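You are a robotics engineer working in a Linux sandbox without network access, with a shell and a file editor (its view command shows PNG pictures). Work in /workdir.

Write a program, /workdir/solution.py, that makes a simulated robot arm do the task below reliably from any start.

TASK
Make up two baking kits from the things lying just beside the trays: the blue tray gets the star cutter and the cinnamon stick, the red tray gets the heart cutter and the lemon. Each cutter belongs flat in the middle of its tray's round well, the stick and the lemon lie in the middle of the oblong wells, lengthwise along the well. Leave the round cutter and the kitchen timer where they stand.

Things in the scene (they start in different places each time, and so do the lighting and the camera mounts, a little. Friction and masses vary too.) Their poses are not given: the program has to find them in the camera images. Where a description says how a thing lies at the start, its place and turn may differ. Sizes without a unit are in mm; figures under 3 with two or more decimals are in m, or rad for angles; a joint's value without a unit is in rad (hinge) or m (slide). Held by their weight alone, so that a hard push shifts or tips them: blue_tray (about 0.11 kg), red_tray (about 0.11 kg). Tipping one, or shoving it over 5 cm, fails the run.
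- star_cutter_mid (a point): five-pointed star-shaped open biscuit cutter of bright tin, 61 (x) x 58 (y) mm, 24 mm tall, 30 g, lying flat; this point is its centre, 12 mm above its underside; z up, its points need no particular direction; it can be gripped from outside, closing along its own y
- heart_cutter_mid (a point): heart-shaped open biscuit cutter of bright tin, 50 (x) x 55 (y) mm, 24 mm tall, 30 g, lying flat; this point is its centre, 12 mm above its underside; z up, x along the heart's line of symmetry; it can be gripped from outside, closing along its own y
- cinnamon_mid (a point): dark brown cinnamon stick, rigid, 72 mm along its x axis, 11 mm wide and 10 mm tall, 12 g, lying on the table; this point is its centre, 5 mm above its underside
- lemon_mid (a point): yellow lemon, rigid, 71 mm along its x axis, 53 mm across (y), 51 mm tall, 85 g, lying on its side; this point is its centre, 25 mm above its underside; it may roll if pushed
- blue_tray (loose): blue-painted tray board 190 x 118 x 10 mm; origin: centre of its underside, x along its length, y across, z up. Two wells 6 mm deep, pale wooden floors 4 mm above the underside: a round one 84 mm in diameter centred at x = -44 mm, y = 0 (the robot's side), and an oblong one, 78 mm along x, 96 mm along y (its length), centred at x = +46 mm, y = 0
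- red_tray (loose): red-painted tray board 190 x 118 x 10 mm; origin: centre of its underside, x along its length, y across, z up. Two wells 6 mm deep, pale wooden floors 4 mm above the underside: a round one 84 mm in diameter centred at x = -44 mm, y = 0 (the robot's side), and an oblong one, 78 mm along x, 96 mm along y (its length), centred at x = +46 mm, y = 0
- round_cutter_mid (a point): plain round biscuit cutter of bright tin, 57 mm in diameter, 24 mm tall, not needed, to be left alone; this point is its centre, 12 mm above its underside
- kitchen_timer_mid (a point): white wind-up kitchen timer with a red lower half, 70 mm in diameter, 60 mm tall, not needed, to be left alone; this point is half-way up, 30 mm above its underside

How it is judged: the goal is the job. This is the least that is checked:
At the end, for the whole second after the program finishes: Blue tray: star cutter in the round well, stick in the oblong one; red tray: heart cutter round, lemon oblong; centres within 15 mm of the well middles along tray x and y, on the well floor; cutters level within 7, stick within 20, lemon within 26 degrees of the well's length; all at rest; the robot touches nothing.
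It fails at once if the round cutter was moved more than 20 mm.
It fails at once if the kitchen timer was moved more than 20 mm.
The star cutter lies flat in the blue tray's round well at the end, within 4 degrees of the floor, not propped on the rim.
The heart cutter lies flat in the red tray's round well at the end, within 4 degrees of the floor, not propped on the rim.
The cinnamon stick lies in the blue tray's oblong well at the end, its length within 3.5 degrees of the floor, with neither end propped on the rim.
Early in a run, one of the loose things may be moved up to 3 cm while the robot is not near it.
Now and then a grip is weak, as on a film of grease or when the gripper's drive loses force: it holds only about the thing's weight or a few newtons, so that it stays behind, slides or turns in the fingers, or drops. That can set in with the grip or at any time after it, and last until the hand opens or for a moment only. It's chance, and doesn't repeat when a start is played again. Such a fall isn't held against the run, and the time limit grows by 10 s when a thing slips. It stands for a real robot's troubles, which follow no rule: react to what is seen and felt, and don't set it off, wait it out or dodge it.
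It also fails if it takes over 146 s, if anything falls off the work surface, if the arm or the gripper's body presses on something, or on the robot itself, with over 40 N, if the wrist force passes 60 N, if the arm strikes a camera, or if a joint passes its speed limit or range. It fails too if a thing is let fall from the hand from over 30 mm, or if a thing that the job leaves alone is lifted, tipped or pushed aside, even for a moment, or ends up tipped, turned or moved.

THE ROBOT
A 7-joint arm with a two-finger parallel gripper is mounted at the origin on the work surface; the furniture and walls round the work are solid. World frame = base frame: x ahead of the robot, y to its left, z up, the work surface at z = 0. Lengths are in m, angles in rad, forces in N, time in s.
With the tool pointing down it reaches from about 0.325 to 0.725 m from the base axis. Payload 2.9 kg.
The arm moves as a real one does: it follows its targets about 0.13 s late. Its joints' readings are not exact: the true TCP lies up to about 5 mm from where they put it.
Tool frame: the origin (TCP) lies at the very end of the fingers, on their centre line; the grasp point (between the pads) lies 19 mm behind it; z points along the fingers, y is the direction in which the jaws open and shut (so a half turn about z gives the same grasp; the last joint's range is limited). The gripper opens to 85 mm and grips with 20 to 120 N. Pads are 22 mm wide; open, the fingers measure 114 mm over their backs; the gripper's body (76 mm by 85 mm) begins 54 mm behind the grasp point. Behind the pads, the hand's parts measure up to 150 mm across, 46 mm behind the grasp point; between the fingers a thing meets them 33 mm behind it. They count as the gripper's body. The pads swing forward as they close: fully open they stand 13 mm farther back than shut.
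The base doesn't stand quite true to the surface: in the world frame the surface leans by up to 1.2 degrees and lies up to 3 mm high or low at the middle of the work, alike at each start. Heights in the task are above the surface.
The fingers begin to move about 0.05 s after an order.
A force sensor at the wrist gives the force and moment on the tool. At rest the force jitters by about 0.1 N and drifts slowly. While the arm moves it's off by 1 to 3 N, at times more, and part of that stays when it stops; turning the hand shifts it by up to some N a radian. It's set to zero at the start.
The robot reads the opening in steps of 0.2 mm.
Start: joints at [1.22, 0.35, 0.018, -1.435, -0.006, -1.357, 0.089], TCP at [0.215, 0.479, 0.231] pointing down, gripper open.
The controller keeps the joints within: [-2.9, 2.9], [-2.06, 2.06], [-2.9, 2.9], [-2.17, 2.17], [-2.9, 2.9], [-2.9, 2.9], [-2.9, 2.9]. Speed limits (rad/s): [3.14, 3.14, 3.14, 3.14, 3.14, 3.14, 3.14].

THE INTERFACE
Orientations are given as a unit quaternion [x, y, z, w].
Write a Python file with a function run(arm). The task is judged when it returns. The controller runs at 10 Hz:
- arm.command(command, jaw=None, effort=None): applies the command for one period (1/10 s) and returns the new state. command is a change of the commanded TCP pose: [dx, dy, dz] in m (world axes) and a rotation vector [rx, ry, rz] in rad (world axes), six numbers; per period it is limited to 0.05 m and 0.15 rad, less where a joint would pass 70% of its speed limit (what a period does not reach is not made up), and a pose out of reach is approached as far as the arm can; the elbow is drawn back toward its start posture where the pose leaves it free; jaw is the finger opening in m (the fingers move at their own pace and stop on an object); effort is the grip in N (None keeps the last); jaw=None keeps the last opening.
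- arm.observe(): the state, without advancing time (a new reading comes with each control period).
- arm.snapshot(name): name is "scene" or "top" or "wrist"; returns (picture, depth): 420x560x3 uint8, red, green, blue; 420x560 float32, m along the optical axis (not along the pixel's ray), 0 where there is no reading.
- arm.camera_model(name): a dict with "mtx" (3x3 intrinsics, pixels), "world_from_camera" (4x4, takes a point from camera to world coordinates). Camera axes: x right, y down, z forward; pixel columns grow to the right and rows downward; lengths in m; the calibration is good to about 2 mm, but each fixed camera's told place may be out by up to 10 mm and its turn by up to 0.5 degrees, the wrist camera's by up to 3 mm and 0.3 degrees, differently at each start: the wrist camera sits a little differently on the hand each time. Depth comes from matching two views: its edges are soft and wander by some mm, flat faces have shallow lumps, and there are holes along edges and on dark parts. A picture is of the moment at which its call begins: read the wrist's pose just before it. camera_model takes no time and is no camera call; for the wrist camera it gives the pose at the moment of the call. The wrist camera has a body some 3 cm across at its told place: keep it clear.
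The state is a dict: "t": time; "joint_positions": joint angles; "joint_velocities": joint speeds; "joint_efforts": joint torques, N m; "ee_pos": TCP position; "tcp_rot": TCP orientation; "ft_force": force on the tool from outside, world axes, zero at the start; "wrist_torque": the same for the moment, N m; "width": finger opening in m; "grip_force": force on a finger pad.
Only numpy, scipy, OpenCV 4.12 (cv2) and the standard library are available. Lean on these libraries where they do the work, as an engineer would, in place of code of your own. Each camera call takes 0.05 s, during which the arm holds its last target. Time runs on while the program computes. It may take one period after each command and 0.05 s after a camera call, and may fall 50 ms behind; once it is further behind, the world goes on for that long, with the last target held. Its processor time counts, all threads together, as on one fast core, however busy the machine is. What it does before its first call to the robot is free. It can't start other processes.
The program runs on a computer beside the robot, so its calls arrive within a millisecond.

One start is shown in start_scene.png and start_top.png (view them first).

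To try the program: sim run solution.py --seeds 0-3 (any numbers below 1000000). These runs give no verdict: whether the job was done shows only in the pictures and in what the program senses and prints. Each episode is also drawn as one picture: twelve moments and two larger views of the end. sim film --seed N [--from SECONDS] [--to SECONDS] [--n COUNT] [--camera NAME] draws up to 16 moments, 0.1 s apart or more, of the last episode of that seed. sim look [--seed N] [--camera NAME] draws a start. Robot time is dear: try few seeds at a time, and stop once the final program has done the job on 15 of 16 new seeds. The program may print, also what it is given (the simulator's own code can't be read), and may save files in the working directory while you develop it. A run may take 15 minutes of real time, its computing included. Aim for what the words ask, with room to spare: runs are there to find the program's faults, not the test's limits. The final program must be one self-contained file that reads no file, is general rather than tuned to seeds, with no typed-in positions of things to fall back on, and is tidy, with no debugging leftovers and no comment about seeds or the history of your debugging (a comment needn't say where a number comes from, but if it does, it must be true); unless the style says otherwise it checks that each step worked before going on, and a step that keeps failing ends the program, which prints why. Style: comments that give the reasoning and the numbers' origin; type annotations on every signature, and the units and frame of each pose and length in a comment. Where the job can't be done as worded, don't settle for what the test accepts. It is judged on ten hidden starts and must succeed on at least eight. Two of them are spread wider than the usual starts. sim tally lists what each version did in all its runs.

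```bash
cd /workdir; ls -la; sim --help; sim run --help; sim look --help; sim film --help; nproc; python3 -V
```

View /workdir/start_scene.png

View /workdir/start_top.png

```text
total 648
drwxr-xr-x  3 agent agent   4096 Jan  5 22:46 .
drwxr-xr-x 23 root  root    4096 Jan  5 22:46 ..
drwxr-xr-x  2 agent agent   4096 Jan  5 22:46 pics
-rw-r--r--  1 agent agent 361608 Jan  1  1970 start_scene.png
-rw-r--r--  1 agent agent 285350 Jan  1  1970 start_top.png
usage: sim [-h] {run,look,film,tally} ...

positional arguments:
  {run,look,film,tally}

options:
  -h, --help            show this help message and exit
usage: sim run [-h] [--seeds SEEDS] [--film] program

positional arguments:
  program

options:
  -h, --help     show this help message and exit
  --seeds SEEDS
  --film
usage: sim look [-h] [--seed SEED] [--camera CAMERA]

options:
  -h, --help       show this help message and exit
  --seed SEED
  --camera CAMERA
usage: sim film [-h] [--seed SEED] [--from START] [--to STOP] [--n N]
                [--camera CAMERA]

options:
  -h, --help       show this help message and exit
  --seed SEED
  --from START
  --to STOP
  --n N
  --camera CAMERA
4
Python 3.13.15
```

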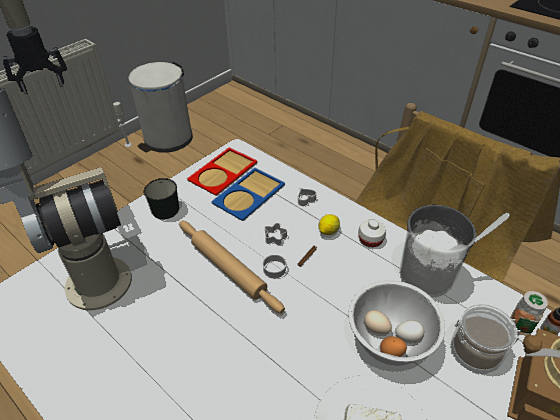

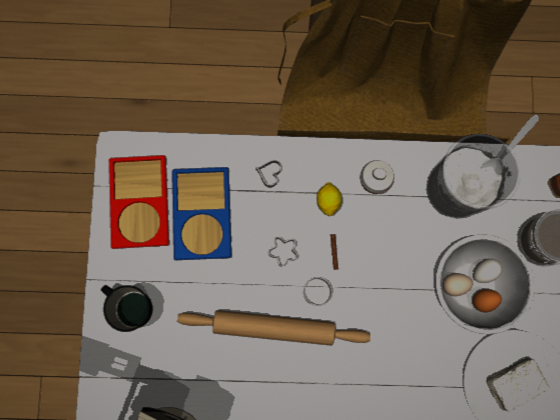

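```bash
cd /workdir; ls pics; for s in 1 2 3 4 5 6; do sim look --seed $s --camera top; done; sim look --seed 1 --camera wrist; ls pics; sim tally; python3 -c "import cv2,scipy,numpy;print(cv2.__version__,scipy.__version__,numpy.__version__)"; python3 -c "import matplotlib"
```

```text
picture: /workdir/pics/look_1.png
picture: /workdir/pics/look_2.png
picture: /workdir/pics/look_3.png
picture: /workdir/pics/look_4.png
picture: /workdir/pics/look_5.png
picture: /workdir/pics/look_6.png
picture: /workdir/pics/look_7.png
look_1.png
look_2.png
look_3.png
look_4.png
look_5.png
look_6.png
look_7.png
no runs yet
4.12.0 1.16.1 2.3.5
Traceback (most recent call last):
  File "<string>", line 1, in <module>
    import matplotlib
ModuleNotFoundError: No module named 'matplotlib'
```

```bash
cd /workdir; python3 -c "
import cv2,numpy as np
im=[cv2.imread(f'pics/look_{i}.png') for i in range(1,8)]
print([i.shape for i in im])
cv2.imwrite('m.png',np.vstack([np.hstack(im[0:2]),np.hstack(im[2:4]),np.hstack(im[4:6])]))"
```

View /workdir/m.png

View /workdir/pics/look_7.png

```text
[(420, 560, 3), (420, 560, 3), (420, 560, 3), (420, 560, 3), (420, 560, 3), (420, 560, 3), (420, 560, 3)]
```

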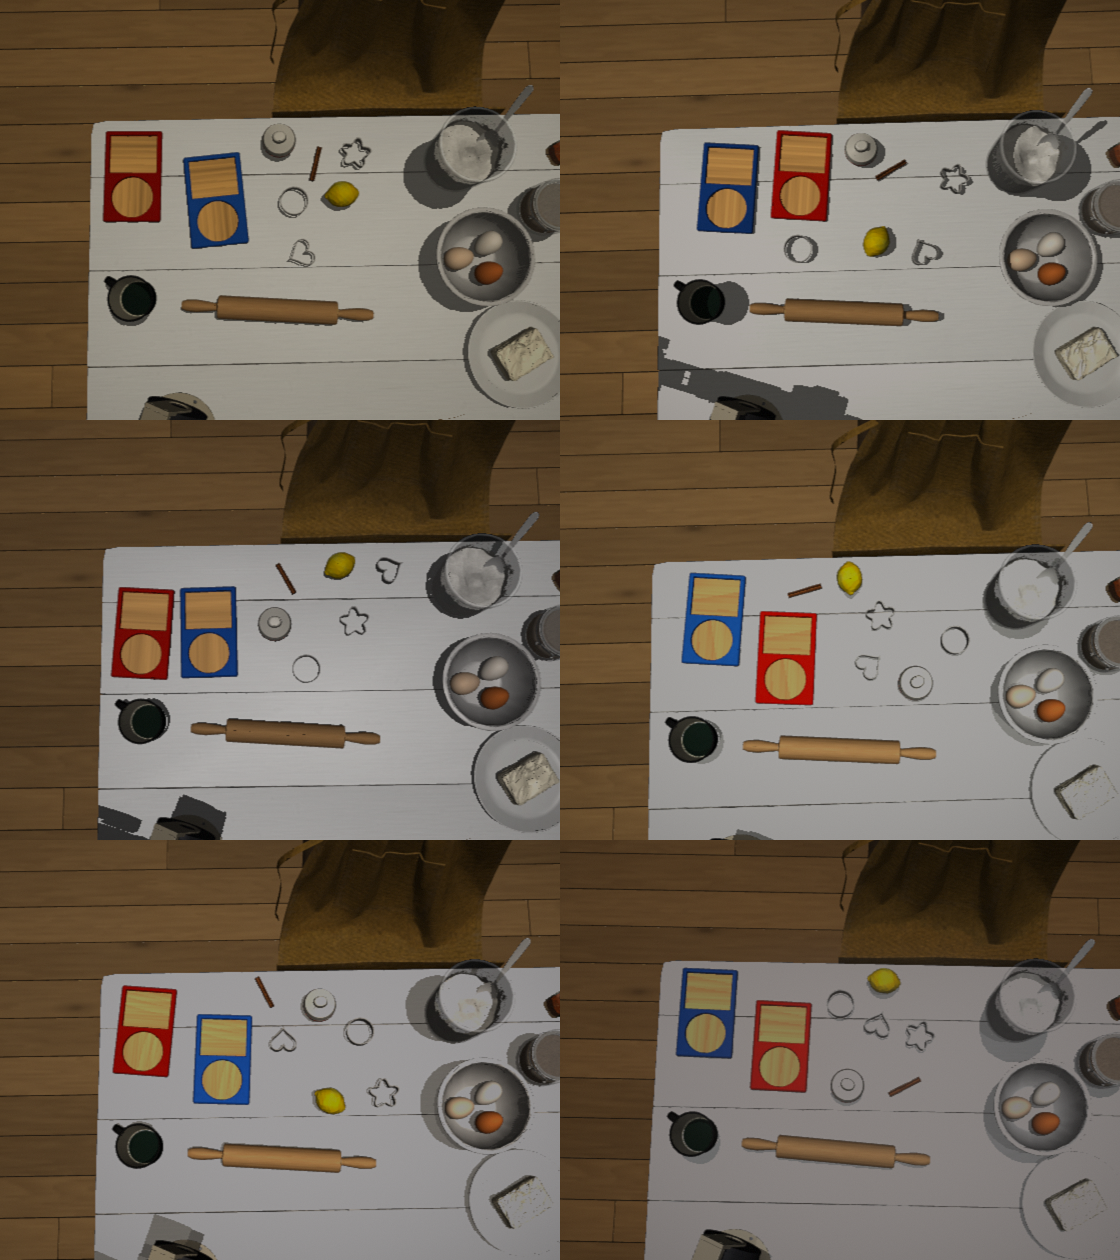

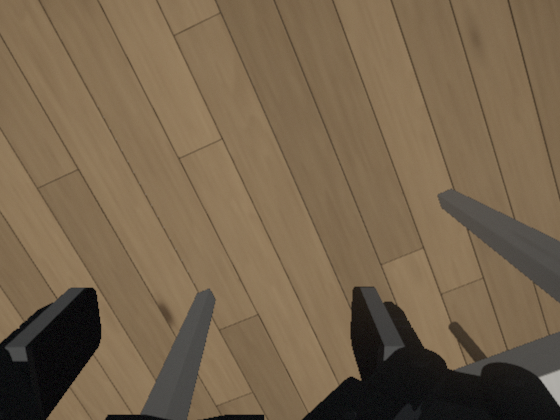

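```bash
cd /workdir; mkdir -p d; cat > e0.py <<'E'
import numpy as np, pickle
from scipy.spatial.transform import Rotation as R
def run(arm):
    np.set_printoptions(precision=4,suppress=True)
    s=arm.observe(); print(s)
    Rt=R.from_quat(s['tcp_rot']).as_matrix(); print(Rt)
    o={}
    for n in ['scene','top','wrist']:
        m=arm.camera_model(n); print(n,m)
        o[n]=(m,arm.snapshot(n))
    T=np.eye(4);T[:3,:3]=Rt;T[:3,3]=s['ee_pos']
    print(np.linalg.inv(T)@np.array(m['world_from_camera']))
    pickle.dump(o,open('d/e0.pkl','wb'))
E
sim run e0.py --seeds 1
```

```text
seed 1: ran (1.45 s)
  peaks (forces smoothed over 0.04 s; joint_speed as a share of its limit): {'wrist_N': 0.34, 'joint_speed': 0.0}
  printed:
    {'t': 0.0, 'joint_positions': array([ 1.2242,  0.3498,  0.0224, -1.4413, -0.0011, -1.3557,  0.0906]), 'joint_velocities': array([ 0.001 , -0.0014,  0.0011,  0.0006, -0.0003,  0.0011,  0.0002]), 'joint_efforts': array([ -0.6682, -35.1482,  -1.2782,  12.2409,  -1.1108,   0.0013,
             0.0052]), 'ee_pos': array([0.2088, 0.4795, 0.2283]), 'tcp_rot': array([ 0.8378,  0.5459, -0.004 , -0.001 ]), 'ft_force': array([0., 0., 0.]), 'wrist_torque': array([ 0.0035, -0.008 ,  0.0024]), 'grip_force': 0.0, 'width': 0.08547}
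    [[ 0.404   0.9147 -0.0078]
     [ 0.9148 -0.404  -0.0027]
     [-0.0057 -0.0061 -1.    ]]
    scene {'mtx': array([[481.542 ,   0.    , 276.7108],
           [  0.    , 481.542 , 210.6532],
           [  0.    ,   0.    ,   1.    ]]), 'world_from_camera': array([[ 0.6759, -0.5235,  0.5187, -0.1844],
           [-0.7368, -0.4674,  0.4885, -0.7812],
           [-0.0132, -0.7124, -0.7017,  0.9249],
           [ 0.    ,  0.    ,  0.    ,  1.    ]])}
    top {'mtx': array([[662.0249,   0.    , 271.925 ],
           [  0.    , 662.0249, 214.5575],
           [  0.    ,   0.    ,   1.    ]]), 'world_from_camera': array([[-0.019 , -0.9931,  0.1159,  0.2638],
           [-0.9998,  0.019 , -0.0013, -0.1795],
           [-0.0009, -0.1159, -0.9933,  1.3496],
           [ 0.    ,  0.    ,  0.    ,  1.    ]])}
    wrist {'mtx': array([[422.798 ,   0.    , 279.8632],
           [  0.    , 422.798 , 214.9929],
           [  0.    ,   0.    ,   1.    ]]), 'world_from_camera': array([[ 0.9147, -0.3864, -0.1182,  0.2529],
           [-0.4041, -0.8789, -0.2534,  0.5373],
           [-0.0059,  0.2796, -0.9601,  0.3703],
           [ 0.    ,  0.    ,  0.    ,  1.    ]])}
    [[-0.0001 -0.9617 -0.2741  0.0699]
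     [ 1.     -0.0001  0.0001  0.0161]
     [-0.0001 -0.2741  0.9617 -0.1426]
     [ 0.      0.      0.      1.    ]]
1 run
```

```bash
cd /workdir; cat > v.py <<'E'
import numpy as np,cv2,pickle
def cloud(m,d):
    K=m['mtx'];T=m['world_from_camera'];v,u=np.mgrid[:420,:560]
    P=np.stack([(u-K[0,2])/K[0,0]*d,(v-K[1,2])/K[1,1]*d,d],-1)
    return P@T[:3,:3].T+T[:3,3]
def hv(m,d,lo=-.015,hi=.045):
    z=cloud(m,d)[...,2]
    c=cv2.applyColorMap((np.clip((z-lo)/(hi-lo),0,1)*255).astype(np.uint8),cv2.COLORMAP_TURBO);c[d==0]=0
    return c
E
python3 -c "
from v import *
o=pickle.load(open('d/e0.pkl','rb'))
r=[]
for n in ['top','scene']:
    m,(p,d)=o[n]; r.append(np.hstack([p[...,::-1],hv(m,d)]))
cv2.imwrite('m.png',cv2.resize(np.vstack(r),None,fx=1.5,fy=1.5))
m,(p,d)=o['top'];P=cloud(m,d)
for u,v in [(95,125),(133,197),(217,220),(278,140),(354,154),(301,254),(130,297),(280,308),(470,150),(440,260),(400,122),(400,280)]: print(u,v,P[v,u])
"
```

View /workdir/m.png

```text
95 125 [ 0.61759152  0.18550721 -0.00489537]
133 197 [0.46202179 0.10261295 0.00717731]
217 220 [ 0.41157287 -0.06880771  0.00513516]
278 140 [ 0.56588279 -0.1961903   0.04814495]
354 154 [ 0.54587098 -0.35474276 -0.00704558]
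301 254 [ 0.33931583 -0.23903896 -0.00274194]
130 297 [ 0.26377703 -0.1794558   1.34960286]
280 308 [ 0.23208339 -0.19341383  0.04518499]
470 150 [ 0.53238754 -0.57166951  0.07514551]
440 260 [ 0.31858973 -0.50394186  0.06933757]
400 122 [ 0.61402759 -0.45483274 -0.01387413]
400 280 [ 2.82608671e-01 -4.38409901e-01  1.58174034e-04]
```

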